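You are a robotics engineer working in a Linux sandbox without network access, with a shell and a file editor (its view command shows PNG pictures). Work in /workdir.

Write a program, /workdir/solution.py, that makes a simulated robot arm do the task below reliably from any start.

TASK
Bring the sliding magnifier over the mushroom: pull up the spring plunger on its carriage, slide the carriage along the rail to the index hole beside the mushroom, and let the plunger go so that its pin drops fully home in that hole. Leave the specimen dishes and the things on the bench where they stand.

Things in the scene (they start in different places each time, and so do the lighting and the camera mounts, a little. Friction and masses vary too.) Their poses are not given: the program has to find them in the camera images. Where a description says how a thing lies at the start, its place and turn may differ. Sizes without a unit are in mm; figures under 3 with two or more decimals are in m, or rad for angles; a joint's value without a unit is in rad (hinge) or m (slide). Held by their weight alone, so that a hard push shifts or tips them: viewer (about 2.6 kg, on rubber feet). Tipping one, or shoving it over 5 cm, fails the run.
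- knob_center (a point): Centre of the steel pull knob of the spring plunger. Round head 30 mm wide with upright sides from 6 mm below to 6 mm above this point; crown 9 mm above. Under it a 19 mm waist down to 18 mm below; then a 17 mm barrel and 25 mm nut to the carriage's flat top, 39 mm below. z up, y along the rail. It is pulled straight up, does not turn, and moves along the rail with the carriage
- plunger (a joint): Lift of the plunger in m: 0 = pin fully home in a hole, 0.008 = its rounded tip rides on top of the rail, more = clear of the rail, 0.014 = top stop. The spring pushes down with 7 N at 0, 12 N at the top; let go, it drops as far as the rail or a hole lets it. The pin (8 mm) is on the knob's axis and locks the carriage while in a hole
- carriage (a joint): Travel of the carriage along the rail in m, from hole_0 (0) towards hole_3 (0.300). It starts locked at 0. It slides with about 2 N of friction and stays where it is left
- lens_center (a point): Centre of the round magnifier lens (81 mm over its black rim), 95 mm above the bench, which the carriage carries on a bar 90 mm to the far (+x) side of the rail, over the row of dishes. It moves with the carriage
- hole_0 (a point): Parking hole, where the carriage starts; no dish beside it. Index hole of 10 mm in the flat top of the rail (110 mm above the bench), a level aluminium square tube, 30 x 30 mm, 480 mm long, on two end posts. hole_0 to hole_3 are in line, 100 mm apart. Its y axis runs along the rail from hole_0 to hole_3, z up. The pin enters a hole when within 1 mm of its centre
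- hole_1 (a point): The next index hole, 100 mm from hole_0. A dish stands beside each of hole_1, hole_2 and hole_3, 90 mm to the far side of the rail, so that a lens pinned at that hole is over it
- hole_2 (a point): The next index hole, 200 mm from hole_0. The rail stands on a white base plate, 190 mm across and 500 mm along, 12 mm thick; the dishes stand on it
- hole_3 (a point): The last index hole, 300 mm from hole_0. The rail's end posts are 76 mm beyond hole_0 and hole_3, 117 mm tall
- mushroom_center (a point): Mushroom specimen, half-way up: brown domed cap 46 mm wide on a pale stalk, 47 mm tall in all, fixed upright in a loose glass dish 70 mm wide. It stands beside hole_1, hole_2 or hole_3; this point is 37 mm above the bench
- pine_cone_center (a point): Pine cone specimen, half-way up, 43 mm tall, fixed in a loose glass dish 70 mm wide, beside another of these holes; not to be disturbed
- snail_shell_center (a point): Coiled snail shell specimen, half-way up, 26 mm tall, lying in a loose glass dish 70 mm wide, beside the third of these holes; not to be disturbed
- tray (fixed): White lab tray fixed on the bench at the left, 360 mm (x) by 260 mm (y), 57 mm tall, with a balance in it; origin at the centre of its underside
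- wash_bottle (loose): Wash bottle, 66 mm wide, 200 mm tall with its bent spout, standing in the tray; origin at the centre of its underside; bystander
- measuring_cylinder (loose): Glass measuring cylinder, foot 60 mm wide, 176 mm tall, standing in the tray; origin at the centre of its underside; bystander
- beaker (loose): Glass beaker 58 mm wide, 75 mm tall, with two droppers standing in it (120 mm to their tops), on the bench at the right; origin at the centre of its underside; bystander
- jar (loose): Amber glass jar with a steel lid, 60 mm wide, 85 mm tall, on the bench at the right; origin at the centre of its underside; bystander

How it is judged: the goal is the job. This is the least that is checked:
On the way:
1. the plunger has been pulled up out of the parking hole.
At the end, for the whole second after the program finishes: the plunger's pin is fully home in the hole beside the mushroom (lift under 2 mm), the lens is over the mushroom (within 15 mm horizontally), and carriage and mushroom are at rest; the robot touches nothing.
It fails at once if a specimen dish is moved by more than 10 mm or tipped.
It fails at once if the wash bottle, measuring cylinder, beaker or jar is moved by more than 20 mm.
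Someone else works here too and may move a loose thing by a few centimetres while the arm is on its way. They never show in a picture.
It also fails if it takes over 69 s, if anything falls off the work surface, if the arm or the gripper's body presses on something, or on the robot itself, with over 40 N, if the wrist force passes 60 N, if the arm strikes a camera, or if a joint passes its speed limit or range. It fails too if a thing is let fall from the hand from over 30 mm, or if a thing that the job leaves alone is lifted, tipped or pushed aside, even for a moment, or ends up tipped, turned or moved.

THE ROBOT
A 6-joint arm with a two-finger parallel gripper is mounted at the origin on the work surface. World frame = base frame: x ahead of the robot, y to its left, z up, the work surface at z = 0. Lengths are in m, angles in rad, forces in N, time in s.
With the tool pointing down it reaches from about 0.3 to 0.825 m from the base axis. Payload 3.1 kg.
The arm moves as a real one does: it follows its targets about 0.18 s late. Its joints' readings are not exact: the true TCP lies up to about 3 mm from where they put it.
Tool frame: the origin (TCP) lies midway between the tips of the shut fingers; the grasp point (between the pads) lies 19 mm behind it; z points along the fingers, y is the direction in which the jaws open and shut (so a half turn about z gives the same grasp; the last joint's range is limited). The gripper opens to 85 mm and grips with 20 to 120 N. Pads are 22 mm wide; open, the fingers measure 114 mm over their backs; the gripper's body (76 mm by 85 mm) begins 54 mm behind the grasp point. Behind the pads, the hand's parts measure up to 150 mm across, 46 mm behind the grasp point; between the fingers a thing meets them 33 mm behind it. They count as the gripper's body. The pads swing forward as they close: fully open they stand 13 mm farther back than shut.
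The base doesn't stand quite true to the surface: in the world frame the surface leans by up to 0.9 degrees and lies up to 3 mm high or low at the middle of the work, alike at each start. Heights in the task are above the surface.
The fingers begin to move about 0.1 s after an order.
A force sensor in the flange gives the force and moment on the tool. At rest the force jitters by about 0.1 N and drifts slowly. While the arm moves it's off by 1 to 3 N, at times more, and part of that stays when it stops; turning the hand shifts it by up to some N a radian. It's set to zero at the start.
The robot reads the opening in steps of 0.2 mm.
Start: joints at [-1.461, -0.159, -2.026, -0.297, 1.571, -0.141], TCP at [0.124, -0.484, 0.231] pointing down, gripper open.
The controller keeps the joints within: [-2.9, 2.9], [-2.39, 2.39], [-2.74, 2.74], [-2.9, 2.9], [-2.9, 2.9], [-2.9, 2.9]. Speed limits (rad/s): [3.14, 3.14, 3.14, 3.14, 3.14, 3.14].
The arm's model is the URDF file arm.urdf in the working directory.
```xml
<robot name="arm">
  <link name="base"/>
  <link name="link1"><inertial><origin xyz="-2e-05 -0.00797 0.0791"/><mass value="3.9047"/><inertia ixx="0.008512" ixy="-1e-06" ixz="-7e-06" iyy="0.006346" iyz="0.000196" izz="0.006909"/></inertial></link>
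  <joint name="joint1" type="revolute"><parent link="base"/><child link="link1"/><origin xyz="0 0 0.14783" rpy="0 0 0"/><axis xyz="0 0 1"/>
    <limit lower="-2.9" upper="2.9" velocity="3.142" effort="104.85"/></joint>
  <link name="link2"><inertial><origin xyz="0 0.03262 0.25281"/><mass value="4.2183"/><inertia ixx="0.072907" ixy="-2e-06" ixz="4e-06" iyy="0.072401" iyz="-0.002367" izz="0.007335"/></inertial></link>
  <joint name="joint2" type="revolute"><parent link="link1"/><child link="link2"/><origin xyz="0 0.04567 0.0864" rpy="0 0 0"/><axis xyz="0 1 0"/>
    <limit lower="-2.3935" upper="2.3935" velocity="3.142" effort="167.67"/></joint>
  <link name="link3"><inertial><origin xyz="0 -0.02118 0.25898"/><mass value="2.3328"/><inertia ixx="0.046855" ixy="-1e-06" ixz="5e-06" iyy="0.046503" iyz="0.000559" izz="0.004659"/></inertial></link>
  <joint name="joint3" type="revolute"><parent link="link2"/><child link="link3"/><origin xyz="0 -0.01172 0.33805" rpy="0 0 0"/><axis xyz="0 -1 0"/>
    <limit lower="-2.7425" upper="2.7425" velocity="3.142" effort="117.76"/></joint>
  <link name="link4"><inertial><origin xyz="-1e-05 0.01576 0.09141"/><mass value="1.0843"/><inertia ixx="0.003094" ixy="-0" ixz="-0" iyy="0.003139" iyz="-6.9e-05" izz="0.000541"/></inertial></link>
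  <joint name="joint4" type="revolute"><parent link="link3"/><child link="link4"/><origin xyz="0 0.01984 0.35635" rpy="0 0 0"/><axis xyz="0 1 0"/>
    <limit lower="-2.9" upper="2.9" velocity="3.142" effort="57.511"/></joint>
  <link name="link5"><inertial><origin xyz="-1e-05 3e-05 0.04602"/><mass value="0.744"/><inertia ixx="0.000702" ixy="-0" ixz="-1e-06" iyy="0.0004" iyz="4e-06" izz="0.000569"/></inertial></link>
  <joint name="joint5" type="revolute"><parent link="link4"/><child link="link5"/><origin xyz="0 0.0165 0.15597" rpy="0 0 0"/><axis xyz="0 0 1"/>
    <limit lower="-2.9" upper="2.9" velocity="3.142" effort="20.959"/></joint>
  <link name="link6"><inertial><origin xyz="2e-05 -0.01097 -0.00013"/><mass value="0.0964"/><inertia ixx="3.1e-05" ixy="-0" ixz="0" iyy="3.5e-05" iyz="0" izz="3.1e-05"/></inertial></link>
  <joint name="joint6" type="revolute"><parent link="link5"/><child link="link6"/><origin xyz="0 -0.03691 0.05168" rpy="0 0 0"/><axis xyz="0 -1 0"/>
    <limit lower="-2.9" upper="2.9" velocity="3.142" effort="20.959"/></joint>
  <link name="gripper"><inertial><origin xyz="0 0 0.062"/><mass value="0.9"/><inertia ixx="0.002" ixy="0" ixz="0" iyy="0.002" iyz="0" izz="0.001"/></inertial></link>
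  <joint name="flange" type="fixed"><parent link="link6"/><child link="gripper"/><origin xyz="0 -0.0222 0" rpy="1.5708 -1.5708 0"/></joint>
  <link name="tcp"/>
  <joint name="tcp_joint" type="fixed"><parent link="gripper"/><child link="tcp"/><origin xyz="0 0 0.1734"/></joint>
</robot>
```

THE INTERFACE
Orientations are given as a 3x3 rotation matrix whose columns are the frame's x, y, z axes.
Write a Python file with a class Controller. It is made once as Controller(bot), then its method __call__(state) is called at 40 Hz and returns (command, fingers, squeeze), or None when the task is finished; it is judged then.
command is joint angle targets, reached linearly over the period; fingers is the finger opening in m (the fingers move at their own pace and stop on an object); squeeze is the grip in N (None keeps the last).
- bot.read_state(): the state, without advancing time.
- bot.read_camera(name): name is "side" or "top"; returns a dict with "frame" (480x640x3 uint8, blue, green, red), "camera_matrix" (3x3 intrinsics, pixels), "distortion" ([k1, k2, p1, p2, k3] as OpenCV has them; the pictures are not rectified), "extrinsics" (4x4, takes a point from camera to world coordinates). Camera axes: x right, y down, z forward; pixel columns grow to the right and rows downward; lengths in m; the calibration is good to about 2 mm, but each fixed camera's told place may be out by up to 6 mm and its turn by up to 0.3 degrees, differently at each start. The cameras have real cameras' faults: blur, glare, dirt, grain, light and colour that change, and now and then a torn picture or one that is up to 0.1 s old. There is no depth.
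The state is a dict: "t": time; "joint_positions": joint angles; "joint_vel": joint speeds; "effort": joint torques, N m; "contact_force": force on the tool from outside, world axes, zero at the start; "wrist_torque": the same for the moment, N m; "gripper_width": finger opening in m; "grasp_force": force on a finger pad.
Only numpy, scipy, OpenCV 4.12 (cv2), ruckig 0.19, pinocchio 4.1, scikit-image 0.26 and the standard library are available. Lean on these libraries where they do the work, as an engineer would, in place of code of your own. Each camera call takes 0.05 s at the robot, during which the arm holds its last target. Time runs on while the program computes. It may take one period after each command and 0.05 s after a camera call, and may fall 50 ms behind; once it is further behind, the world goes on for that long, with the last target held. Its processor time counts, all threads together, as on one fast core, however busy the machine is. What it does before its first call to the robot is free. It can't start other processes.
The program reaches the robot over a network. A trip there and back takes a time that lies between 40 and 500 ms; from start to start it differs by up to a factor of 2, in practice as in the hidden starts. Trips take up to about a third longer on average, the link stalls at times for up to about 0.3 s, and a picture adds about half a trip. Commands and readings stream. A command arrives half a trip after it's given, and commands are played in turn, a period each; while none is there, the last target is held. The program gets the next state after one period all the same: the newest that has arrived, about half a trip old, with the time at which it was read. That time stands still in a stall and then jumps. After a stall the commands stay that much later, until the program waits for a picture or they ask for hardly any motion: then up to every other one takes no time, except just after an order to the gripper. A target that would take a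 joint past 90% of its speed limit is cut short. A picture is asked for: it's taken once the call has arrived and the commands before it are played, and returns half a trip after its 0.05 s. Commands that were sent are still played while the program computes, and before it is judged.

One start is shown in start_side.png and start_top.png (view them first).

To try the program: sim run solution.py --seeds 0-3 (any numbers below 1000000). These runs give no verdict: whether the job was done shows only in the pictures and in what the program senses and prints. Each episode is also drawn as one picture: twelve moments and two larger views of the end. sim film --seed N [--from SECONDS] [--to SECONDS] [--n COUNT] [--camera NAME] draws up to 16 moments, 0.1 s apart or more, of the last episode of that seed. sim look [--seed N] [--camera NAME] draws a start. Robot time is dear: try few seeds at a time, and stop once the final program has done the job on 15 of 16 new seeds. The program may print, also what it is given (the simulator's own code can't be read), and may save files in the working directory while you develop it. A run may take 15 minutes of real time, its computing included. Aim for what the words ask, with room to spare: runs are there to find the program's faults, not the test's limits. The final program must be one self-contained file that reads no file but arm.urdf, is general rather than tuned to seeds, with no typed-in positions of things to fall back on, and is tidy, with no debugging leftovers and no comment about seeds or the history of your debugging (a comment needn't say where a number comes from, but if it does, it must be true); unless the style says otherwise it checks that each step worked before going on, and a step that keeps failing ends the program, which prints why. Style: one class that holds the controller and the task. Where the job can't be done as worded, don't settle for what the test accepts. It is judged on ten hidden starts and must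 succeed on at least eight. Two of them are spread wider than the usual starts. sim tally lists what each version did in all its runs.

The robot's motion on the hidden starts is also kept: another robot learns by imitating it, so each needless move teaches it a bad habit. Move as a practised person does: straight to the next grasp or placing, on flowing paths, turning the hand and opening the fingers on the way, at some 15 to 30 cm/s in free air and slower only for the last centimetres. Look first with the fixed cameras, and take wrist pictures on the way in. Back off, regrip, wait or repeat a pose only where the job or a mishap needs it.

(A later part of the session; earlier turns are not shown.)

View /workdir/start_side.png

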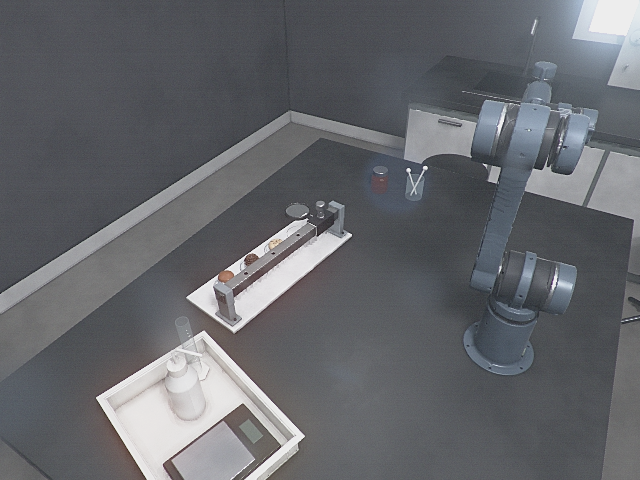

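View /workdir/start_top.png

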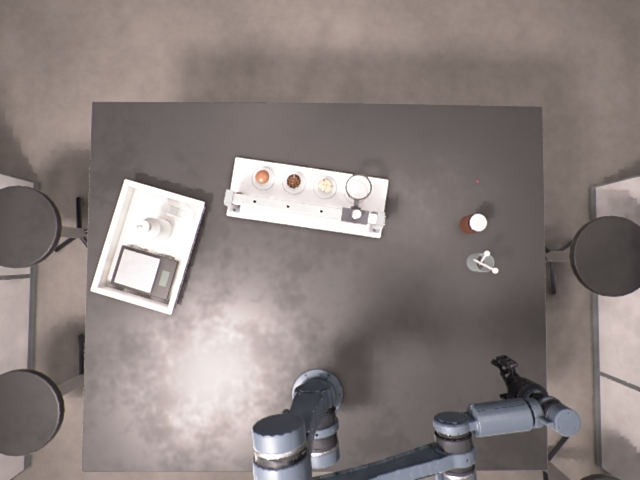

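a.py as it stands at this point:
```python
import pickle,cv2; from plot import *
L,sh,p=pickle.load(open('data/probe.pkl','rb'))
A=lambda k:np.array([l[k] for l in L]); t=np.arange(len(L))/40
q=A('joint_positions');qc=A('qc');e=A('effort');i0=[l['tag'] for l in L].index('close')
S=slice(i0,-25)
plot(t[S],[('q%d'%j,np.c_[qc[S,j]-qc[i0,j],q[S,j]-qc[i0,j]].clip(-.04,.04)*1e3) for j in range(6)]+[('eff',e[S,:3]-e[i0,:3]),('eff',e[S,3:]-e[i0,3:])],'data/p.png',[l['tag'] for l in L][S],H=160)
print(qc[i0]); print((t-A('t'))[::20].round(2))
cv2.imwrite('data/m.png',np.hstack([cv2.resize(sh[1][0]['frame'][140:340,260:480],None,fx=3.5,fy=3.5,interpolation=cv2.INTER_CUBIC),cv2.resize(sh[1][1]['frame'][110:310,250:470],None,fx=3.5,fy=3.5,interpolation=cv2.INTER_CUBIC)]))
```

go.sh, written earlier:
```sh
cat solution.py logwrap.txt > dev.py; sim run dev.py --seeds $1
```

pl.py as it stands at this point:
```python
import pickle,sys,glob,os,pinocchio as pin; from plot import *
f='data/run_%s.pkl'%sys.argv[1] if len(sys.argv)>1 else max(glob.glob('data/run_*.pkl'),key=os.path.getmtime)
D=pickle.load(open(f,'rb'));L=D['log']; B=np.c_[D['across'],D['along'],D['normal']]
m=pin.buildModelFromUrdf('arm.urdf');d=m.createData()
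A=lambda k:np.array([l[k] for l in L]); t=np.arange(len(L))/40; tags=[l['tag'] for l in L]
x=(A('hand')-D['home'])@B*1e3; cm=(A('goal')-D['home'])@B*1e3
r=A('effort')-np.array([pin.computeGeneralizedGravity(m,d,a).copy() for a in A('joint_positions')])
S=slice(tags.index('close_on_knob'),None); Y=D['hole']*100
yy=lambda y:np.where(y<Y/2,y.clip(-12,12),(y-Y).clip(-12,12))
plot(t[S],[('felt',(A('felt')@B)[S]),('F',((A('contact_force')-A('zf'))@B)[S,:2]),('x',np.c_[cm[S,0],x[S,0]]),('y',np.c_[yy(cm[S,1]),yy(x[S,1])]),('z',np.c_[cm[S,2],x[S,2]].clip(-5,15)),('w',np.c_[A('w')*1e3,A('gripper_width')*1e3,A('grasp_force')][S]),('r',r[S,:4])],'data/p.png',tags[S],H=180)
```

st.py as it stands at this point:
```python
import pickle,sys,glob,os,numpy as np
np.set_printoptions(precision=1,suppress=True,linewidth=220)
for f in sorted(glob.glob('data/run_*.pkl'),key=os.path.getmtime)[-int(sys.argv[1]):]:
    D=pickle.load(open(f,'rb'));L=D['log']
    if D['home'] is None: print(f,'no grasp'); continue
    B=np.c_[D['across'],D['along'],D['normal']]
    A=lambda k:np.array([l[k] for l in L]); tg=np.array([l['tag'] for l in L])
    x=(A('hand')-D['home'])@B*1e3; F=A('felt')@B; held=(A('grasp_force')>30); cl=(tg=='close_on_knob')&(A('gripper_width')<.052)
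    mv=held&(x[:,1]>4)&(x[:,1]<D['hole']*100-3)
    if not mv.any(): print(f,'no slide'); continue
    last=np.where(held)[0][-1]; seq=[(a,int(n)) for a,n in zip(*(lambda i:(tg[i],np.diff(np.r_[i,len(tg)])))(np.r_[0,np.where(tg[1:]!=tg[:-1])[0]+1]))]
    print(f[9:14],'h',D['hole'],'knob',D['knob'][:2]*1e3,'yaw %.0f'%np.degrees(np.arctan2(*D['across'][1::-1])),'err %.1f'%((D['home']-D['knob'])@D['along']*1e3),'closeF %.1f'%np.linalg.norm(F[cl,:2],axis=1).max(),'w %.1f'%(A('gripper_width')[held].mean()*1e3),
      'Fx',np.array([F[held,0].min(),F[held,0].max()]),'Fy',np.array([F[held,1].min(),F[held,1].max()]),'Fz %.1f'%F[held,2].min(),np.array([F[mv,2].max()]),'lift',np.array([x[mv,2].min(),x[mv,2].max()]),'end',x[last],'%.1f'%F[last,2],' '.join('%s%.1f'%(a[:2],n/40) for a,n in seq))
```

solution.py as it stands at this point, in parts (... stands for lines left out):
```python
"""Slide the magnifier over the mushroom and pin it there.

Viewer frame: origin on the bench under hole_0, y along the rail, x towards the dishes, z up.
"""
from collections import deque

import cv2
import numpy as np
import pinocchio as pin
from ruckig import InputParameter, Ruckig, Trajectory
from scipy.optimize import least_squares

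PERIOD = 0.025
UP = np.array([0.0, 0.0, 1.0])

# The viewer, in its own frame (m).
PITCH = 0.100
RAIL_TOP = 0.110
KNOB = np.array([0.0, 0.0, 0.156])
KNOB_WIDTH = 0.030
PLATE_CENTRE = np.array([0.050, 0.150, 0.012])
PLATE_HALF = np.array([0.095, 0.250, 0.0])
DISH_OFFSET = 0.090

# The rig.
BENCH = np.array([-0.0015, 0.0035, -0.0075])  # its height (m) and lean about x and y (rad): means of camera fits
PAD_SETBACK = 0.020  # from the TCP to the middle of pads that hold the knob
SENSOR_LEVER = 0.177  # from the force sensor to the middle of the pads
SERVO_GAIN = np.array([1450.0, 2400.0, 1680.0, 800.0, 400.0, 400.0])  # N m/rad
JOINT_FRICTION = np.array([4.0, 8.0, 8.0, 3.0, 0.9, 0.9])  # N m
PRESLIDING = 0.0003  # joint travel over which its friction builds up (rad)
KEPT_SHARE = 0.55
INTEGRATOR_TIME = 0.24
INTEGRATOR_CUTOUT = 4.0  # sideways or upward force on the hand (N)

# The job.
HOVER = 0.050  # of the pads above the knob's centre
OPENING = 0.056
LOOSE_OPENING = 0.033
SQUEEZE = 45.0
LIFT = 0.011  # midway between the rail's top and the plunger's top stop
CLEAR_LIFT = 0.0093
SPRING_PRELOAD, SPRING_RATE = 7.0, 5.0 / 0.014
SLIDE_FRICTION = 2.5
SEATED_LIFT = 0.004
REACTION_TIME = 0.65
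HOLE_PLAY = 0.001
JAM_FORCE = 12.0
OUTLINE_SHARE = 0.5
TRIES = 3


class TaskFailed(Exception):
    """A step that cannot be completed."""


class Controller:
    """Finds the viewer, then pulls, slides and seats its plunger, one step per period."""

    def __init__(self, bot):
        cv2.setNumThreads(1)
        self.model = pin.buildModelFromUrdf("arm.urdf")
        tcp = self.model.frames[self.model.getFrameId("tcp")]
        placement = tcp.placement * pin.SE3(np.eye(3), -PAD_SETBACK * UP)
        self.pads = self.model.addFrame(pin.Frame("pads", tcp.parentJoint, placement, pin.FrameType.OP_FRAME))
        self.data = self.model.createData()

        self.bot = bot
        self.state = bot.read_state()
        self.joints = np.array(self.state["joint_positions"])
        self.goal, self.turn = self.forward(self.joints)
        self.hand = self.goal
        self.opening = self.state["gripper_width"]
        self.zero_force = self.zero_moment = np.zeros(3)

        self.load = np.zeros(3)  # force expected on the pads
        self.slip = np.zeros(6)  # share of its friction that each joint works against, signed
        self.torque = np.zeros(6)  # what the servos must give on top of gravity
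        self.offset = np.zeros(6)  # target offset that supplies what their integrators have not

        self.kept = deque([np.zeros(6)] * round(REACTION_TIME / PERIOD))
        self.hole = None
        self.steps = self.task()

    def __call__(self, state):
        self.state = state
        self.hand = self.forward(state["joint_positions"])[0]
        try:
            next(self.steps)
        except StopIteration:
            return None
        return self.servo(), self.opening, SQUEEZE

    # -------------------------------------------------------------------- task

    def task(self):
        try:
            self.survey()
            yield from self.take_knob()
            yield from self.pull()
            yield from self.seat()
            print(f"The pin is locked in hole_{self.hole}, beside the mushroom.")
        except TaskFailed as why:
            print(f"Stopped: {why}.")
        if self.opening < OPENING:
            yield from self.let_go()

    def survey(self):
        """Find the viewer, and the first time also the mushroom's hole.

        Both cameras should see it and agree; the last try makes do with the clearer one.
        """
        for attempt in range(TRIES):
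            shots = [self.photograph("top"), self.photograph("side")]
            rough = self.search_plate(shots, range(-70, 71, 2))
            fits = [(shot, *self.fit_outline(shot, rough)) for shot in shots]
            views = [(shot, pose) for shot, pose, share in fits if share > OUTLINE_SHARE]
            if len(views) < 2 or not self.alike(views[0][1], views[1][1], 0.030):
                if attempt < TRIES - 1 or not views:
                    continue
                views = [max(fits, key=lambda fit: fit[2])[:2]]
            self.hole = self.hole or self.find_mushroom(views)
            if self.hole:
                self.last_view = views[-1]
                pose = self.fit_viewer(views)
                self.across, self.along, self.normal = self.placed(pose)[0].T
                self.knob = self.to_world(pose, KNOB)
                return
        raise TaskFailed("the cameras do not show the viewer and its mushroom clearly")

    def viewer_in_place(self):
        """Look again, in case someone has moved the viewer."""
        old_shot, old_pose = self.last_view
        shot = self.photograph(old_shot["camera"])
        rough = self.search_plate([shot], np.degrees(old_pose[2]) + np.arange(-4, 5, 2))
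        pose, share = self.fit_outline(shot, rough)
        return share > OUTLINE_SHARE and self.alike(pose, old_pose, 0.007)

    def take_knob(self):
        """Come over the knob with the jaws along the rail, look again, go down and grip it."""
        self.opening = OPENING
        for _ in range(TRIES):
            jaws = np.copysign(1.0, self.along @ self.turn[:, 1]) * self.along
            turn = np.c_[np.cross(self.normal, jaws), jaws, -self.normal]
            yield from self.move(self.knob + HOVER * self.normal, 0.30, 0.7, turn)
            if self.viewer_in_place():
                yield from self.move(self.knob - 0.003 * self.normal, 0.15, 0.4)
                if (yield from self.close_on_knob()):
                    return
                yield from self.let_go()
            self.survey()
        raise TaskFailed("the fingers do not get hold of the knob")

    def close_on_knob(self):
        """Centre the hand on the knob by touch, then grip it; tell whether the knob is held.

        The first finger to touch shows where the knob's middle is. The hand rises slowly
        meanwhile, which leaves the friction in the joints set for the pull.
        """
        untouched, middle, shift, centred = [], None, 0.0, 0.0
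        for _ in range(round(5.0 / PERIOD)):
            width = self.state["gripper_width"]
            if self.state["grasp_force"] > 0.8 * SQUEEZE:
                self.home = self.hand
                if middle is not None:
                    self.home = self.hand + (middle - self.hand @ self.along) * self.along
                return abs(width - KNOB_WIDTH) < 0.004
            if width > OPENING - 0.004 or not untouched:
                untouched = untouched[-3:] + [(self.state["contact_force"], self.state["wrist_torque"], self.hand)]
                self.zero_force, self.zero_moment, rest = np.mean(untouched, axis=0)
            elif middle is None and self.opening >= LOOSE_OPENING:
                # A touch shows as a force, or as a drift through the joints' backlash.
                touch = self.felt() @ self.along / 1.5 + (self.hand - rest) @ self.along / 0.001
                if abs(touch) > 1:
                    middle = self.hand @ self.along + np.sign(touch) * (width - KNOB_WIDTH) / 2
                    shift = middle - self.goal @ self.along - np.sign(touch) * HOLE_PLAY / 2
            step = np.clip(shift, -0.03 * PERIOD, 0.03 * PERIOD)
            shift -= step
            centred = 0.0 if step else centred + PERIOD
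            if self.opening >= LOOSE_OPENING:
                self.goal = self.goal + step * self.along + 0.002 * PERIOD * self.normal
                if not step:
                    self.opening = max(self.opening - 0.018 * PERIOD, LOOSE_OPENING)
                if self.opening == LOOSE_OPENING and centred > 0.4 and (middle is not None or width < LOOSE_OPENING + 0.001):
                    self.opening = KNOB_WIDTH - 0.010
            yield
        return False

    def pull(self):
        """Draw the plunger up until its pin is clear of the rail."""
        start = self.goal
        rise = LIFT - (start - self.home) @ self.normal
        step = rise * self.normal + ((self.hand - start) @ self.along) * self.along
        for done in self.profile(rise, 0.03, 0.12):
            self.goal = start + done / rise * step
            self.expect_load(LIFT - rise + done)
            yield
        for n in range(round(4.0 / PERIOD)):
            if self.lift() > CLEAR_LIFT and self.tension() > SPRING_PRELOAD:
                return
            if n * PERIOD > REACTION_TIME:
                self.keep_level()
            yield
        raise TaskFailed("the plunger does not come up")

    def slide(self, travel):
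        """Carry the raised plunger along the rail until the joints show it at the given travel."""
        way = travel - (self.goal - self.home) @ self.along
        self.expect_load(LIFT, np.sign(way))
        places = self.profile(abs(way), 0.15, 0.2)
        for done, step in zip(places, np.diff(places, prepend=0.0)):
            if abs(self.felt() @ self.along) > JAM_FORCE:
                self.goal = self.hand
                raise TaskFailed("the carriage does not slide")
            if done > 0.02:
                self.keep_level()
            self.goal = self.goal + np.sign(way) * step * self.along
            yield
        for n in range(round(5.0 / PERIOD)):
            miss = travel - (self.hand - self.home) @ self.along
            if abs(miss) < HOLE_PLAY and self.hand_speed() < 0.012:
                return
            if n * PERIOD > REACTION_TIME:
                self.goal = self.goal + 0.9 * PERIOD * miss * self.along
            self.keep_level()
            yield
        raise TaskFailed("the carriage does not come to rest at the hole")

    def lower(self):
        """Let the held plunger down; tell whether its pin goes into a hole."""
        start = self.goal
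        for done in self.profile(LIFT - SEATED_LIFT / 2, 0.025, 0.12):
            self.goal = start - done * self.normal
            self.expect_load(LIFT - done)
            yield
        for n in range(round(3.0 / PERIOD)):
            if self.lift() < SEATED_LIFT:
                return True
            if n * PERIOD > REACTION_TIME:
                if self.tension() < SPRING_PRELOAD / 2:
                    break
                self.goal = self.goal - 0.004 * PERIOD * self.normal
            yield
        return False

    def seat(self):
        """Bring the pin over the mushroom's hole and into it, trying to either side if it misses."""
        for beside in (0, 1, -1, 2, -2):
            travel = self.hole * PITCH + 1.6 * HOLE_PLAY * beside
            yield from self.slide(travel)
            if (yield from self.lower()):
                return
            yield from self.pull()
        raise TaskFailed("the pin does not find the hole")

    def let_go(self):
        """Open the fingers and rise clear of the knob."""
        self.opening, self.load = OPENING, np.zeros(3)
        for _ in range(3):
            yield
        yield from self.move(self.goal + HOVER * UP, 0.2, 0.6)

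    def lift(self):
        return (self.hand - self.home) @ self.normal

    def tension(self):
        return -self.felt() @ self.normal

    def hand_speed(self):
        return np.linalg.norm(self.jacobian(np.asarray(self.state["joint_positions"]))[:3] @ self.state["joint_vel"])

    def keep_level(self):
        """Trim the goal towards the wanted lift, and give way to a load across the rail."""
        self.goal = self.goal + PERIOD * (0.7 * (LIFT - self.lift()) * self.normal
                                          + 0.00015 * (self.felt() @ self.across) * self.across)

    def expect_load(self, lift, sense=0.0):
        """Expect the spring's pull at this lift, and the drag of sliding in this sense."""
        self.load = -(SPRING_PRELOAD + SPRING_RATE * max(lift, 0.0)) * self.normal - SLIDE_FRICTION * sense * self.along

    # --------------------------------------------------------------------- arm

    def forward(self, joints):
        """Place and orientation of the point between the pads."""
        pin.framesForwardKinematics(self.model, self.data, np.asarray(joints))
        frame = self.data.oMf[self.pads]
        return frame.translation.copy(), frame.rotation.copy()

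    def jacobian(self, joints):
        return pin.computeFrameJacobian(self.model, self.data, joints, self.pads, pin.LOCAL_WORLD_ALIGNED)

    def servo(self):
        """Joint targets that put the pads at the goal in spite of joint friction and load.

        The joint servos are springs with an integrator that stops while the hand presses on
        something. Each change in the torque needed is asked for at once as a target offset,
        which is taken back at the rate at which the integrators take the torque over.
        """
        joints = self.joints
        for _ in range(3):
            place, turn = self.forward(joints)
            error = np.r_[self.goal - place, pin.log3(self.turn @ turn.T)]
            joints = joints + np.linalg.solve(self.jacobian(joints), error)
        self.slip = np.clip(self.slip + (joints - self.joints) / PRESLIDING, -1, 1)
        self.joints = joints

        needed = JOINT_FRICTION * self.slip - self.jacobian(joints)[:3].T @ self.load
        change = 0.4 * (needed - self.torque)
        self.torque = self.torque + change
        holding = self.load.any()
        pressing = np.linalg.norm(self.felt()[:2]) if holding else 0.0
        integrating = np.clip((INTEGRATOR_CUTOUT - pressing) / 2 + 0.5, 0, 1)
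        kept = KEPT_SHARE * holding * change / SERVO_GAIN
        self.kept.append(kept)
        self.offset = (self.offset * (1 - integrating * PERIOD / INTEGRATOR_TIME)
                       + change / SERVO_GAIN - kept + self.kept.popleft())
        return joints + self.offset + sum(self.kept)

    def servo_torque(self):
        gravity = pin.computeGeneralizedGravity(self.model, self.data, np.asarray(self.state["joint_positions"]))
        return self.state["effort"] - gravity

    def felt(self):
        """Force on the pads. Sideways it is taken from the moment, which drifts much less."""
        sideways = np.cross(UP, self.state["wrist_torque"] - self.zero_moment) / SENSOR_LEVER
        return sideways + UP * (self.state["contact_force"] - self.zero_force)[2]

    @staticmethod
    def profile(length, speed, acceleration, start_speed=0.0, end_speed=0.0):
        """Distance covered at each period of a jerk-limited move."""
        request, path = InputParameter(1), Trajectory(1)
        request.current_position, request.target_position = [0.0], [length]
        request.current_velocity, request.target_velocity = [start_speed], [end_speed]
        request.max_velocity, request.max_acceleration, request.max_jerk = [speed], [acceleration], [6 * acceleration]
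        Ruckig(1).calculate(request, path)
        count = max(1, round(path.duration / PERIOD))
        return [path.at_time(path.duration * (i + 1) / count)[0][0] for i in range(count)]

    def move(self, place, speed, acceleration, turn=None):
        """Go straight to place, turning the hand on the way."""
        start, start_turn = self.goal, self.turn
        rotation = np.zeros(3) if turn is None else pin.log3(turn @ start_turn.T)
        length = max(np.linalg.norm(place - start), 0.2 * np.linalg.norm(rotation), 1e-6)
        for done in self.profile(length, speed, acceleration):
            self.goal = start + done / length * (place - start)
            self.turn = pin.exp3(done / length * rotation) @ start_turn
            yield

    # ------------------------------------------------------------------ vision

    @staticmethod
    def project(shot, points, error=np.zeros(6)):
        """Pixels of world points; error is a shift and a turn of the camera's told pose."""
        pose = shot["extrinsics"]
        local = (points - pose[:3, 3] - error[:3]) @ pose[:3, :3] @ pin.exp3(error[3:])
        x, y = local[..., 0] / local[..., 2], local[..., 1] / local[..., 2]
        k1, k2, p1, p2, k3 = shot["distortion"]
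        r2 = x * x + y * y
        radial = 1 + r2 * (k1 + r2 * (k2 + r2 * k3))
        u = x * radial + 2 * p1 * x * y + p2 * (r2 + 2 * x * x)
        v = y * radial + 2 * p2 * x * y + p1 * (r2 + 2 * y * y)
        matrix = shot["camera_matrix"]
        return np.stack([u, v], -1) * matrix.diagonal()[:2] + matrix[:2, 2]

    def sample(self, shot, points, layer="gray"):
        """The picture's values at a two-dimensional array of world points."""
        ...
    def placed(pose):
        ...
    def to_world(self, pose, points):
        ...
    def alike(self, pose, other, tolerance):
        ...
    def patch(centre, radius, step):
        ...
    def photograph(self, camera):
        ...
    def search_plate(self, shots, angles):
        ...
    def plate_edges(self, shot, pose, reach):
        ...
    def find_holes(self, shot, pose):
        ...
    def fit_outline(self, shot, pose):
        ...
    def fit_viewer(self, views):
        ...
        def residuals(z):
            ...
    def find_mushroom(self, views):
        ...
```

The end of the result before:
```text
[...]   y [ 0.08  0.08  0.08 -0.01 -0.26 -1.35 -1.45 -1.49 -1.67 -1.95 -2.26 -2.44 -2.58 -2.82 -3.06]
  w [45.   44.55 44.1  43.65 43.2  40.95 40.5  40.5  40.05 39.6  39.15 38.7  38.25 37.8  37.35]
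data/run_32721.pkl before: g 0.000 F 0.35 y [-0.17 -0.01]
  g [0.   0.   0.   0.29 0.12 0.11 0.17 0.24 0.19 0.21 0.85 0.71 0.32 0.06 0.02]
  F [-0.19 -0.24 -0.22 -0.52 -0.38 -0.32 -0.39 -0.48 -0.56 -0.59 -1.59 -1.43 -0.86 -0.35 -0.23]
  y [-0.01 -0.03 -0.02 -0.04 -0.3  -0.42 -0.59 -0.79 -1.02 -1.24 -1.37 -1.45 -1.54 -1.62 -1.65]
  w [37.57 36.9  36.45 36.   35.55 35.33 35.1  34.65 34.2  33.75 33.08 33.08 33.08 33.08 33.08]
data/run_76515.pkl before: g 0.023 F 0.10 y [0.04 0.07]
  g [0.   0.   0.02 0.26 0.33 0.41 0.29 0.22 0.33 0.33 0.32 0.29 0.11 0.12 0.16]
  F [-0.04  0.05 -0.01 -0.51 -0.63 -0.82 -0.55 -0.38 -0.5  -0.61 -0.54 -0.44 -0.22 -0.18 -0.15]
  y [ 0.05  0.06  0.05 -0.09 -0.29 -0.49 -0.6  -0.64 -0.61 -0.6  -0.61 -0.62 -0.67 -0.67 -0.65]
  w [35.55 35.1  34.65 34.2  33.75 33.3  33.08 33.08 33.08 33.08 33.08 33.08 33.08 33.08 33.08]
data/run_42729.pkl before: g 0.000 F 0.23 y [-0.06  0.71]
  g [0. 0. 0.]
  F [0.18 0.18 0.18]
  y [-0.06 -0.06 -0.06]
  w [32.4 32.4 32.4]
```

```bash
cd /workdir; python - <<'E'
s=open('solution.py').read()
vision=s[s.index('    # ------------------------------------------------------------------ vision'):]
survey=s[s.index('    def survey'):s.index('    def take_knob')].replace('TaskFailed','RuntimeError').replace('old_pose, 0.007','old_pose, 0.008')
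head='''"""Slide the magnifier over the mushroom and pin it there.

The fixed cameras give the viewer's pose and the mushroom's hole. The fingers find the knob's
exact place by touch, and the target hole is measured off from there. The knob stays in the grip
until the joints show that its pin has gone down into that hole.

Viewer frame: origin on the bench under hole_0, y along the rail, x towards the dishes, z up.
Units are m, rad, N and s.
"""
from collections import deque

import cv2
import numpy as np
import pinocchio as pin
from ruckig import InputParameter, Ruckig, Trajectory
from scipy.optimize import least_squares

PERIOD = 0.025
UP = np.array([0.0, 0.0, 1.0])

# The viewer, in its own frame.
PITCH = 0.100
RAIL_TOP = 0.110
HOLE_PLAY = 0.001
KNOB = np.array([0.0, 0.0, 0.156])
KNOB_WIDTH = 0.030
PLATE_CENTRE = np.array([0.050, 0.150, 0.012])
PLATE_HALF = np.array([0.095, 0.250, 0.0])
DISH_OFFSET = 0.090
SPRING_PRELOAD, SPRING_RATE = 7.0, 5.0 / 0.014
SLIDE_FRICTION = 2.5

# The rig.
BENCH = np.array([-0.0015, 0.0035, -0.0075])  # the surface's height and its lean about x and y
PAD_SETBACK = 0.020  # from the TCP to the middle of pads that hold the knob
SENSOR_LEVER = 0.177  # from the force sensor to the middle of the pads
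GRIP_STIFFNESS = 10000.0  # of hand and viewer when the pin is pressed on the rail
REACTION_TIME = 0.65  # from a command until the readings show its effect
SERVO_GAIN = np.array([1450.0, 2400.0, 1680.0, 800.0, 400.0, 400.0])
JOINT_FRICTION = np.array([4.0, 8.0, 8.0, 3.0, 0.9, 0.9])
PRESLIDING = 0.0003  # joint travel over which its friction builds up
INTEGRATOR_TIME = 0.24
INTEGRATOR_CUTOUT = 4.0  # sideways force on the hand that stops the servos' integrators
KEPT_SHARE = np.array([0.25, 0.55, 0.55, 0.55, 0.25, 0.25])  # see Controller.servo

# The job.
HOVER = 0.050  # of the pads above the knob's centre
OPENING = 0.056
LOOSE_OPENING = 0.033
SQUEEZE = 45.0
LIFT = 0.011  # midway between riding on the rail and the top stop
CLEAR_LIFT = 0.0093  # above this the pin is clear of the rail
SEATED_LIFT = 0.004  # below this the pin is inside a hole
JAM_FORCE = 12.0
OUTLINE_SHARE = 0.5  # of the plate's outline that a usable picture shows
TRIES = 3


class Controller:
    """Finds the viewer, then pulls, slides and seats its plunger.

    The task's steps are generators: they set goal, turn, opening and load, and yield each period.
    """

    def __init__(self, bot):
        cv2.setNumThreads(1)
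        self.model = pin.buildModelFromUrdf("arm.urdf")
        tcp = self.model.frames[self.model.getFrameId("tcp")]
        placement = tcp.placement * pin.SE3(np.eye(3), -PAD_SETBACK * UP)
        self.pads = self.model.addFrame(pin.Frame("pads", tcp.parentJoint, placement, pin.FrameType.OP_FRAME))
        self.data = self.model.createData()

        self.bot = bot
        self.state = bot.read_state()
        self.joints = np.array(self.state["joint_positions"])
        self.goal, self.turn = self.forward(self.joints)
        self.hand = self.goal  # where the readings put the pads
        self.opening = self.state["gripper_width"]
        self.zero_force = self.zero_moment = np.zeros(3)

        self.load = np.zeros(3)  # force expected on the pads
        self.slip = np.zeros(6)  # signed share of its friction that each joint works against
        self.torque = np.zeros(6)  # what the servos must give on top of gravity
        self.offset = np.zeros(6)
        self.kept = deque(np.zeros(6) for _ in self.times(REACTION_TIME))

        self.hole = self.last_view = None
        self.across = self.along = self.normal = None  # the viewer's axes
        self.knob = None  # where the cameras put the knob
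        self.home = None  # where the pads hold it with its pin home in hole_0
        self.steps = self.task()

    def __call__(self, state):
        self.state = state
        self.hand = self.forward(state["joint_positions"])[0]
        try:
            next(self.steps)
        except StopIteration:
            return None
        return self.servo(), self.opening, SQUEEZE

    # -------------------------------------------------------------------- task

    def task(self):
        try:
            self.survey()
            yield from self.take_knob()
            yield from self.shift_carriage()
            print(f"The pin is in hole_{self.hole}, beside the mushroom.")
        except RuntimeError as why:
            print(f"Stopped: {why}.")
        if self.opening < OPENING:
            yield from self.let_go()

'''
body='''    def take_knob(self):
        """Come over the knob with the jaws along the rail, look again, go down and grip it."""
        self.opening = OPENING
        for attempt in range(TRIES):
            if attempt:
                self.survey()
            jaws = np.copysign(1.0, self.along @ self.turn[:, 1]) * self.along
            turn = np.c_[np.cross(self.normal, jaws), jaws, -self.normal]
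            yield from self.move(self.knob + HOVER * self.normal, 0.30, 0.7, turn)
            if not self.viewer_in_place():
                continue
            yield from self.move(self.knob - 0.003 * self.normal, 0.15, 0.4)
            if (yield from self.centre_on_knob()) and (yield from self.grip()):
                return
            yield from self.let_go()
        raise RuntimeError("the fingers do not get hold of the knob")

    def centre_on_knob(self):
        """Close gently; the first finger to touch shows where the knob's middle is.

        Returns False if the hand has come down on top of something.
        """
        self.home, untouched = None, deque(maxlen=4)
        for _ in self.times(3.0):
            if self.state["contact_force"][2] > JAM_FORCE:
                return False
            gap = (self.state["gripper_width"] - KNOB_WIDTH) / 2
            push = self.felt() @ self.along
            if self.state["grasp_force"] < 0.02:
                untouched.append((self.state["contact_force"], self.state["wrist_torque"]))
                self.zero_force, self.zero_moment = np.mean(untouched, axis=0)
            elif untouched and abs(push) > 0.25:
                self.home = self.hand + np.sign(push) * gap * self.along
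                # The finger pushes the carriage a little way within the pin's play.
                shift = (self.home - self.goal) @ self.along - np.sign(push) * HOLE_PLAY / 2
                yield from self.move(self.goal + shift * self.along, 0.04, 0.4)
                for _ in self.times(0.35):
                    yield self.close_gently()
                break
            if self.state["gripper_width"] < LOOSE_OPENING + 0.001:
                break
            yield self.close_gently()
        return True

    def close_gently(self):
        """Close a little and rise a little, which leaves the joints' friction set for the pull."""
        self.opening = max(self.opening - 0.018 * PERIOD, LOOSE_OPENING)
        self.goal = self.goal + 0.002 * PERIOD * self.normal

    def grip(self):
        """Clamp; tell whether the knob is held."""
        self.opening = KNOB_WIDTH - 0.010
        for _ in self.times(2.0):
            if self.state["grasp_force"] > 0.8 * SQUEEZE:
                pushed = 0.0 if self.home is None else (self.hand - self.home) @ self.along
                self.home = self.hand - np.clip(pushed, -HOLE_PLAY, HOLE_PLAY) * self.along
                return abs(self.state["gripper_width"] - KNOB_WIDTH) < 0.004
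            yield
        return False

    def shift_carriage(self):
        """Pull, slide and seat the pin; if it misses the hole, try a little to either side."""
        for beside in (0.0, -0.003, 0.003, -0.006, 0.006):
            yield from self.pull()
            yield from self.slide(self.hole * PITCH + beside)
            if (yield from self.lower()):
                return
        raise RuntimeError("the pin does not find the hole")

    def pull(self):
        """Draw the plunger up until its pin is clear of the rail."""
        start = self.goal
        rise = LIFT - (start - self.home) @ self.normal
        way = rise * self.normal + ((self.hand - start) @ self.along) * self.along
        for done in self.profile(rise, 0.03, 0.12):
            self.goal = start + done / rise * way
            self.expect_load(LIFT - rise + done)
            yield
        for waited in self.times(4.0):
            if self.lift() > CLEAR_LIFT and self.tension() > SPRING_PRELOAD:
                return
            if waited > REACTION_TIME:
                self.keep_level()
            yield
        raise RuntimeError("the plunger does not come up")

    def slide(self, travel):
        """Carry the raised plunger along the rail until the joints show it at the given travel."""
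        way = travel - (self.goal - self.home) @ self.along
        self.expect_load(LIFT, np.sign(way))
        places = self.profile(abs(way), 0.15, 0.2)
        for done, step in zip(places, np.diff(places, prepend=0.0)):
            if abs(self.felt() @ self.along) > JAM_FORCE:
                self.goal = self.hand
                raise RuntimeError("the carriage does not slide")
            if done > 0.02:
                self.keep_level()
            self.goal = self.goal + np.sign(way) * step * self.along
            yield
        for waited in self.times(5.0):
            speed = self.along @ self.jacobian(self.state["joint_positions"])[:3] @ self.state["joint_vel"]
            # The arm runs on for about 0.1 s; the pin's rounded tip takes up what is left.
            miss = travel - (self.hand - self.home) @ self.along - 0.1 * speed
            if abs(miss) < 1.5 * HOLE_PLAY and abs(speed) < 0.02:
                return
            if waited > REACTION_TIME and abs(speed) < 0.005:
                self.goal = self.goal + 0.9 * PERIOD * np.clip(miss, -0.004, 0.004) * self.along
                self.keep_level()
            yield
        raise RuntimeError("the carriage does not come to rest at the hole")

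    def lower(self):
        """Let the held plunger down; tell whether its pin goes into a hole."""
        start = self.goal
        for done in self.profile(LIFT - SEATED_LIFT / 2, 0.025, 0.12):
            self.goal = start - done * self.normal
            self.expect_load(LIFT - done)
            yield
        for waited in self.times(3.0):
            if self.lift() + max(-self.tension(), 0.0) / GRIP_STIFFNESS < SEATED_LIFT:
                return True
            if waited > REACTION_TIME:
                if self.tension() < 0:
                    break
                self.goal = self.goal - 0.004 * PERIOD * self.normal
            yield
        return False

    def let_go(self):
        """Open the fingers, then rise clear of the knob."""
        self.opening, self.load = OPENING, np.zeros(3)
        for _ in self.times(0.075):
            yield
        yield from self.move(self.goal + (HOVER + 0.010) * UP, 0.2, 0.6)

    def lift(self):
        return (self.hand - self.home) @ self.normal

    def tension(self):
        return -self.felt() @ self.normal

    def keep_level(self):
        """Trim the goal towards the wanted lift, and give way to a load across the rail."""
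        rise = 0.7 * np.clip(LIFT - self.lift(), -0.004, 0.004)
        give = 0.00015 * (self.felt() @ self.across)
        self.goal = self.goal + PERIOD * (rise * self.normal + give * self.across)

    def expect_load(self, lift, sense=0.0):
        """Expect the spring's pull at this lift, and the drag of sliding in this sense."""
        spring = SPRING_PRELOAD + SPRING_RATE * max(lift, 0.0)
        self.load = -spring * self.normal - SLIDE_FRICTION * sense * self.along

    # --------------------------------------------------------------------- arm

    def forward(self, joints):
        """Place and orientation of the point between the pads."""
        pin.framesForwardKinematics(self.model, self.data, np.asarray(joints))
        frame = self.data.oMf[self.pads]
        return frame.translation.copy(), frame.rotation.copy()

    def jacobian(self, joints):
        return pin.computeFrameJacobian(self.model, self.data, np.asarray(joints), self.pads, pin.LOCAL_WORLD_ALIGNED)

    def servo(self):
        """Joint targets that put the pads at the goal in spite of joint friction and load.

        The joint servos are springs with an integrator that stops while the hand presses sideways.
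        Each change in the torque needed is asked for at once as a target offset, which is taken
        back as the integrators take the torque over. With the knob in hand they may stop at any
        moment, so a share of the offset is kept until the readings have shown whether they did.
        """
        joints = self.joints
        for _ in range(3):
            place, turn = self.forward(joints)
            error = np.r_[self.goal - place, pin.log3(self.turn @ turn.T)]
            joints = joints + np.linalg.solve(self.jacobian(joints), error)
        self.slip = np.clip(self.slip + (joints - self.joints) / PRESLIDING, -1, 1)
        self.joints = joints

        needed = JOINT_FRICTION * self.slip - self.jacobian(joints)[:3].T @ self.load
        change = 0.4 * (needed - self.torque)
        self.torque = self.torque + change

        holding = self.load.any()
        pressing = np.linalg.norm(self.felt()[:2]) if holding else 0.0
        integrating = np.clip((INTEGRATOR_CUTOUT - pressing) / 2 + 0.5, 0, 1)
        kept = holding * KEPT_SHARE * change / SERVO_GAIN
        self.kept.append(kept)
        self.offset *= 1 - integrating * PERIOD / INTEGRATOR_TIME
        self.offset += change / SERVO_GAIN - kept + self.kept.popleft()
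        return joints + self.offset + sum(self.kept)

    def felt(self):
        """Force on the pads. Sideways it is taken from the moment, which drifts much less."""
        sideways = np.cross(UP, self.state["wrist_torque"] - self.zero_moment) / SENSOR_LEVER
        return sideways + UP * (self.state["contact_force"] - self.zero_force)[2]

    @staticmethod
    def times(duration):
        """The time elapsed at each period of a duration."""
        return PERIOD * np.arange(round(duration / PERIOD))

    @staticmethod
    def profile(length, speed, acceleration):
        """Distance covered at each period of a jerk-limited move."""
        request, path = InputParameter(1), Trajectory(1)
        request.current_position, request.target_position = [0.0], [length]
        request.max_velocity, request.max_acceleration, request.max_jerk = [speed], [acceleration], [6 * acceleration]
        Ruckig(1).calculate(request, path)
        count = max(1, round(path.duration / PERIOD))
        return [path.at_time(path.duration * (i + 1) / count)[0][0] for i in range(count)]

    def move(self, place, speed, acceleration, turn=None):
        """Go straight to place, turning the hand on the way."""
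        start, start_turn = self.goal, self.turn
        rotation = np.zeros(3) if turn is None else pin.log3(turn @ start_turn.T)
        length = max(np.linalg.norm(place - start), 0.2 * np.linalg.norm(rotation), 1e-6)
        for done in self.profile(length, speed, acceleration):
            self.goal = start + done / length * (place - start)
            self.turn = pin.exp3(done / length * rotation) @ start_turn
            yield

'''
open('solution.py','w').write(head+survey+body+vision)
E
sed -i "s/'close_on_knob'/'centre_on_knob'/" pl.py; sed -i "s/(tg=='close_on_knob')/np.isin(tg,['centre_on_knob','grip'])/" st.py
sed -n '/- vision/,$p' solution.py; bash go.sh 6-11 | grep -v -e drawn -e printed; python st.py 6; sim tally | tail -2
```

```text
    # ------------------------------------------------------------------ vision

    @staticmethod
    def project(shot, points, error=np.zeros(6)):
        """Pixels of world points; error is a shift and a turn of the camera's told pose."""
        pose = shot["extrinsics"]
        local = (points - pose[:3, 3] - error[:3]) @ pose[:3, :3] @ pin.exp3(error[3:])
        x, y = local[..., 0] / local[..., 2], local[..., 1] / local[..., 2]
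        k1, k2, p1, p2, k3 = shot["distortion"]
        r2 = x * x + y * y
        radial = 1 + r2 * (k1 + r2 * (k2 + r2 * k3))
        u = x * radial + 2 * p1 * x * y + p2 * (r2 + 2 * x * x)
        v = y * radial + 2 * p2 * x * y + p1 * (r2 + 2 * y * y)
        matrix = shot["camera_matrix"]
        return np.stack([u, v], -1) * matrix.diagonal()[:2] + matrix[:2, 2]

    def sample(self, shot, points, layer="gray"):
        """The picture's values at a two-dimensional array of world points."""
        pixels = self.project(shot, points).astype(np.float32)
        return cv2.remap(shot[layer], pixels, None, cv2.INTER_LINEAR, borderMode=cv2.BORDER_REPLICATE)

    @staticmethod
    def placed(pose):
        """The viewer frame for pose = (x, y, yaw, height, roll, pitch)."""
        x, y, yaw, z, roll, pitch = pose
        return pin.exp3(np.array([roll, pitch, 0.0])) @ pin.exp3(yaw * UP), np.array([x, y, z])

    def to_world(self, pose, points):
        axes, origin = self.placed(pose)
        return points @ axes.T + origin

    def alike(self, pose, other, tolerance):
        """Whether two poses put both ends of the row of holes in the same place."""
        ends = np.array([[0.0, 0.0, RAIL_TOP], [0.0, 3 * PITCH, RAIL_TOP]])
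        return np.linalg.norm(self.to_world(pose, ends) - self.to_world(other, ends), axis=1).max() < tolerance

    @staticmethod
    def patch(centre, radius, step):
        """A level square grid of points around centre."""
        line = np.arange(-radius, radius + step / 2, step)
        x, y = np.meshgrid(line, line, indexing="ij")
        return centre + np.stack([x, y, np.zeros_like(x)], -1)

    def photograph(self, camera):
        shot = dict(self.bot.read_camera(camera), camera=camera)
        shot["colour"] = shot["frame"].astype(np.float32)
        shot["gray"] = cv2.GaussianBlur(cv2.cvtColor(shot["colour"], cv2.COLOR_BGR2GRAY), (0, 0), 0.7)
        return shot

    def search_plate(self, shots, angles):
        """Rough pose of the best bright, plate-sized rectangle within reach; angles in degrees."""
        step, radius = 0.005, 0.55
        middle = np.array([radius, 0.0, PLATE_CENTRE[2]])
        grid = self.patch(middle, radius, step)
        size = len(grid)
        slope = np.zeros((size, size, 2), np.float32)
        for shot in shots:
            plan = cv2.GaussianBlur(self.sample(shot, grid), (0, 0), 1.2)
            gx, gy = np.gradient(plan)
            slope += np.dstack([gx, gy]) / (np.hypot(gx, gy)[..., None] + 6) / len(shots)
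        w, h = np.round(PLATE_HALF[:2] / step).astype(int)
        best_score, best_pose = -np.inf, None
        for degrees in angles:
            yaw = np.radians(degrees)
            c, s = float(np.cos(yaw)), float(np.sin(yaw))
            turned = cv2.warpAffine(slope, cv2.getRotationMatrix2D((size // 2, size // 2), -degrees, 1), (size, size))
            sides = cv2.boxFilter(c * turned[..., 0] + s * turned[..., 1], -1, (2 * h + 1, 1), normalize=False)
            ends = cv2.boxFilter(c * turned[..., 1] - s * turned[..., 0], -1, (1, 2 * w + 1), normalize=False)
            score = sides[:-2 * w, h:-h] - sides[2 * w:, h:-h] + ends[w:-w, :-2 * h] - ends[w:-w, 2 * h:]
            i, j = np.unravel_index(score.argmax(), score.shape)
            if score[i, j] > best_score:
                origin = middle + pin.exp3(yaw * UP) @ (grid[i + w, j + h] - middle - PLATE_CENTRE)
                best_score, best_pose = score[i, j], np.r_[origin[:2], yaw, BENCH]
        return best_pose

    def plate_edges(self, shot, pose, reach):
        """Points of the plate's outline, their outward normals, and how far out each is seen."""
        points, normals = [], []
        for normal in np.array([[1.0, 0, 0], [-1, 0, 0], [0, 1, 0], [0, -1, 0]]):
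            along = np.cross(UP, normal)
            half = abs(along @ PLATE_HALF) - 0.015
            for s in np.arange(-half, half + 0.001, 0.01):
                points.append(PLATE_CENTRE + normal * PLATE_HALF + s * along)
                normals.append(normal)
        points, normals = np.array(points), np.array(normals)
        offsets = np.arange(-reach, reach, 0.00025)
        rays = points[:, None] + offsets[:, None] * normals[:, None]
        sideways = np.cross(UP, normals)[:, None]
        profile = sum(self.sample(shot, self.to_world(pose, rays + s * sideways)) for s in (-0.003, 0.0, 0.003))
        fall = -np.gradient(cv2.GaussianBlur(profile, (25, 1), 4), axis=1)
        peak = fall.argmax(1)
        seen = (peak > 4) & (peak < len(offsets) - 5) & (fall.max(1) > 0.3 * np.median(fall.max(1)))
        return points[seen], normals[seen], offsets[peak[seen]]

    def find_holes(self, shot, pose):
        """The three open index holes, and where they are seen; none unless they stand out."""
        holes = np.array([[0.0, k * PITCH, RAIL_TOP] for k in (1, 2, 3)])
        step = 0.0005
        found = []
        for hole in holes:
            grid = self.patch(hole, 0.018, step)
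            plan = cv2.GaussianBlur(self.sample(shot, self.to_world(pose, grid)), (0, 0), 0.002 / step)
            n = round(0.009 / step)
            ring = np.min([np.roll(plan, shift, axis) for shift in (n, -n) for axis in (0, 1)], axis=0)
            dark = ((np.roll(plan, n, 1) + np.roll(plan, -n, 1)) / 2 - plan)[n:-n, n:-n]
            depth = (ring - plan)[n:-n, n:-n]
            i, j = np.unravel_index((dark + depth).argmax(), dark.shape)
            if depth[i, j] > 4 and 0 < min(i, j) and max(i, j) < len(dark) - 1:
                found.append((hole, grid[i + n, j + n]))
        return np.array(found).reshape(-1, 2, 3)

    def fit_outline(self, shot, pose):
        """Pose of the plate as one picture shows it, and the share of the outline that agrees."""
        for reach in (0.022, 0.010):
            points, normals, offsets = self.plate_edges(shot, pose, reach)
            if len(points) < 20:
                return pose, 0.0
            model = np.c_[normals[:, :2], np.cross(points, normals)[:, 2], np.abs(normals[:, :2])]
            fit = least_squares(lambda p: model @ p - offsets, np.zeros(5), lambda p: model.copy(),
                                loss="cauchy", f_scale=0.001, x_scale=0.001)
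            pose = np.r_[self.to_world(pose, np.r_[fit.x[:2], 0])[:2], pose[2] + fit.x[2], pose[3:]]
        return pose, np.sum(np.abs(fit.fun) < 0.002) / 128

    def fit_viewer(self, views):
        """Fit the viewer's pose and the cameras' mounting errors to all views at once."""
        marks = []
        for shot, pose in views:
            points, normals, offsets = self.plate_edges(shot, pose, 0.010)
            edge = points + offsets[:, None] * normals
            pixels = self.project(shot, self.to_world(pose, edge))
            tangent = self.project(shot, self.to_world(pose, edge + 0.001 * np.cross(UP, normals))) - pixels
            across = tangent[:, ::-1] * [1, -1] / np.linalg.norm(tangent, axis=1)[:, None]
            side = np.argmax(np.c_[normals[:, :2], -normals[:, :2]], axis=1)
            holes = self.find_holes(shot, pose)
            marks.append((shot, points, normals, side, pixels, across,
                          holes[:, 0], self.project(shot, self.to_world(pose, holes[:, 1]))))
        start = np.mean([pose for _, pose in views], axis=0)
        # Spreads: the viewer's pose; then per view the camera's shift and turn, and a bias for each edge.
        spread = np.r_[0.1, 0.1, 0.5, 0.002, 0.003, 0.003, np.tile([0.003] * 3 + [0.0028] * 3 + [0.003] * 4, len(views))]

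        def residuals(z):
            p = z * spread
            pose, out = start + p[:6], []
            for (shot, points, normals, side, pixels, across, holes, spots), own in zip(marks, p[6:].reshape(-1, 10)):
                model = np.r_[points + own[6:][side, None] * normals, holes]
                seen = self.project(shot, self.to_world(pose, model), own[:6])
                out.append(np.sum((seen[:len(points)] - pixels) * across, axis=1) / 0.5)
                out.append((seen[len(points):] - spots).ravel() / 0.3)
            return np.r_[np.arcsinh(np.concatenate(out)), z]

        fit = least_squares(residuals, np.zeros(len(spread)), method="lm", ftol=1e-4, max_nfev=600)
        return start + fit.x[:6] * spread[:6]

    def find_mushroom(self, views):
        """Number of the mushroom's hole, or None if in doubt.

        The cap is the reddest specimen, darker than the shell and lighter than the cone.
        """
        score = np.zeros(3)
        for shot, pose in views:
            overhead = shot["camera"] == "top"
            height = 0.050 if overhead else 0.058
            patches = [self.patch(np.array([DISH_OFFSET, k * PITCH, height]), 0.012, 0.002) for k in (1, 2, 3)]
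            blue, green, red = np.array([np.median(self.sample(shot, self.to_world(pose, patch), "colour"), axis=(0, 1))
                                         for patch in patches]).T
            score += red - blue
            if overhead:
                score += np.minimum(green - green.min(), green.max() - green)
        second, best = np.argsort(score)[1:]
        return int(best) + 1 if score[best] - score[second] > 20 else None
seed 6: ran (15.58 s, 0.06 s of it while the program computed)
  peaks (forces smoothed over 0.04 s; joint_speed as a share of its limit): {'wrist_N': 13.43, 'joint_speed': 0.21}
    The pin is in hole_2, beside the mushroom.
    log 04180
seed 7: ran (16.32 s)
  peaks (forces smoothed over 0.04 s; joint_speed as a share of its limit): {'wrist_N': 13.44, 'joint_speed': 0.22}
    The pin is in hole_3, beside the mushroom.
    log 01744
seed 8: ran (17.22 s, 0.19 s of it while the program computed)
  peaks (forces smoothed over 0.04 s; joint_speed as a share of its limit): {'wrist_N': 13.85, 'joint_speed': 0.24}
    The pin is in hole_2, beside the mushroom.
    log 52309
seed 9: ran (13.38 s, 0.06 s of it while the program computed)
  peaks (forces smoothed over 0.04 s; joint_speed as a share of its limit): {'wrist_N': 12.97, 'joint_speed': 0.21}
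    The pin is in hole_1, beside the mushroom.
    log 35715
seed 10: ran (15.89 s)
  peaks (forces smoothed over 0.04 s; joint_speed as a share of its limit): {'wrist_N': 13.36, 'joint_speed': 0.2}
    The pin is in hole_2, beside the mushroom.
    log 99649
seed 11: ran (16.63 s, 0.12 s of it while the program computed)
  peaks (forces smoothed over 0.04 s; joint_speed as a share of its limit): {'wrist_N': 13.4, 'joint_speed': 0.22}
    The pin is in hole_3, beside the mushroom.
    log 01186
6 run
35715 h 1 knob [ 532.  -185.4] yaw 14 err -7.8 closeF 3.0 w 28.1 Fx [-4.   5.7] Fy [-3.3  2.2] Fz -13.1 [-10.2] lift [ 9.8 11.7] end [  0.4 101.1   0.1] -0.2 ta3.2 ce1.8 gr0.5 pu1.1 sl1.9 lo0.9 le0.9 0.0
04180 h 2 knob [608.3 -96.3] yaw -3 err -2.0 closeF 0.6 w 27.9 Fx [-5.5  6.8] Fy [-3.7  0.3] Fz -13.3 [-9.5] lift [ 8.8 12.2] end [  0.3 200.2   3.5] -8.6 ta3.6 ce2.3 gr0.5 pu1.1 sl2.6 lo1.2 le0.9 0.0
01744 h 3 knob [547.6 -66.6] yaw -4 err -2.3 closeF 2.4 w 28.1 Fx [-5.7  5.6] Fy [-3.7  2.3] Fz -13.9 [-10.7] lift [ 8.5 12.2] end [ -1.  300.4   2.8] -6.2 ta3.5 ce2.3 gr0.6 pu1.2 sl3.5 lo1.1 le0.9 0.0
52309 h 2 knob [ 427.3 -113.8] yaw -2 err 2.0 closeF 2.4 w 27.9 Fx [-9.4  5.7] Fy [-5.2  2. ] Fz -13.6 [-10.4] lift [10.2 11.6] end [  0.5 200.    2.6] -8.4 ta3.3 ce2.4 gr0.5 pu1.1 sl2.8 lo1.1 le0.9 0.0
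99649 h 2 knob [ 529.  -220.7] yaw -14 err -4.3 closeF 2.9 w 28.1 Fx [-9.5  6. ] Fy [-3.4  1.1] Fz -12.8 [-9.9] lift [ 9.2 11.7] end [  0.9 200.    2.3] -7.4 ta3.1 ce2.4 gr0.6 pu1.2 sl2.5 lo2.4 le0.9 0.0
01186 h 3 knob [ 382.7 -203.8] yaw -34 err -0.7 closeF 0.8 w 27.9 Fx [-6.4  6.4] Fy [-5.8  4. ] Fz -13.3 [-10.1] lift [11.  11.8] end [ -1.9 298.9  -0.2] -3.8 ta2.8 ce1.8 gr0.6 pu1.2 sl4.7 lo1.1 le0.9 0.0
version 12, dev.py: 6 runs, on seeds 6-11; peak wrist force 14 N, highest fall 0 mm, largest shift of a thing to be left alone 3 mm
The program as it stands hasn't run.
```

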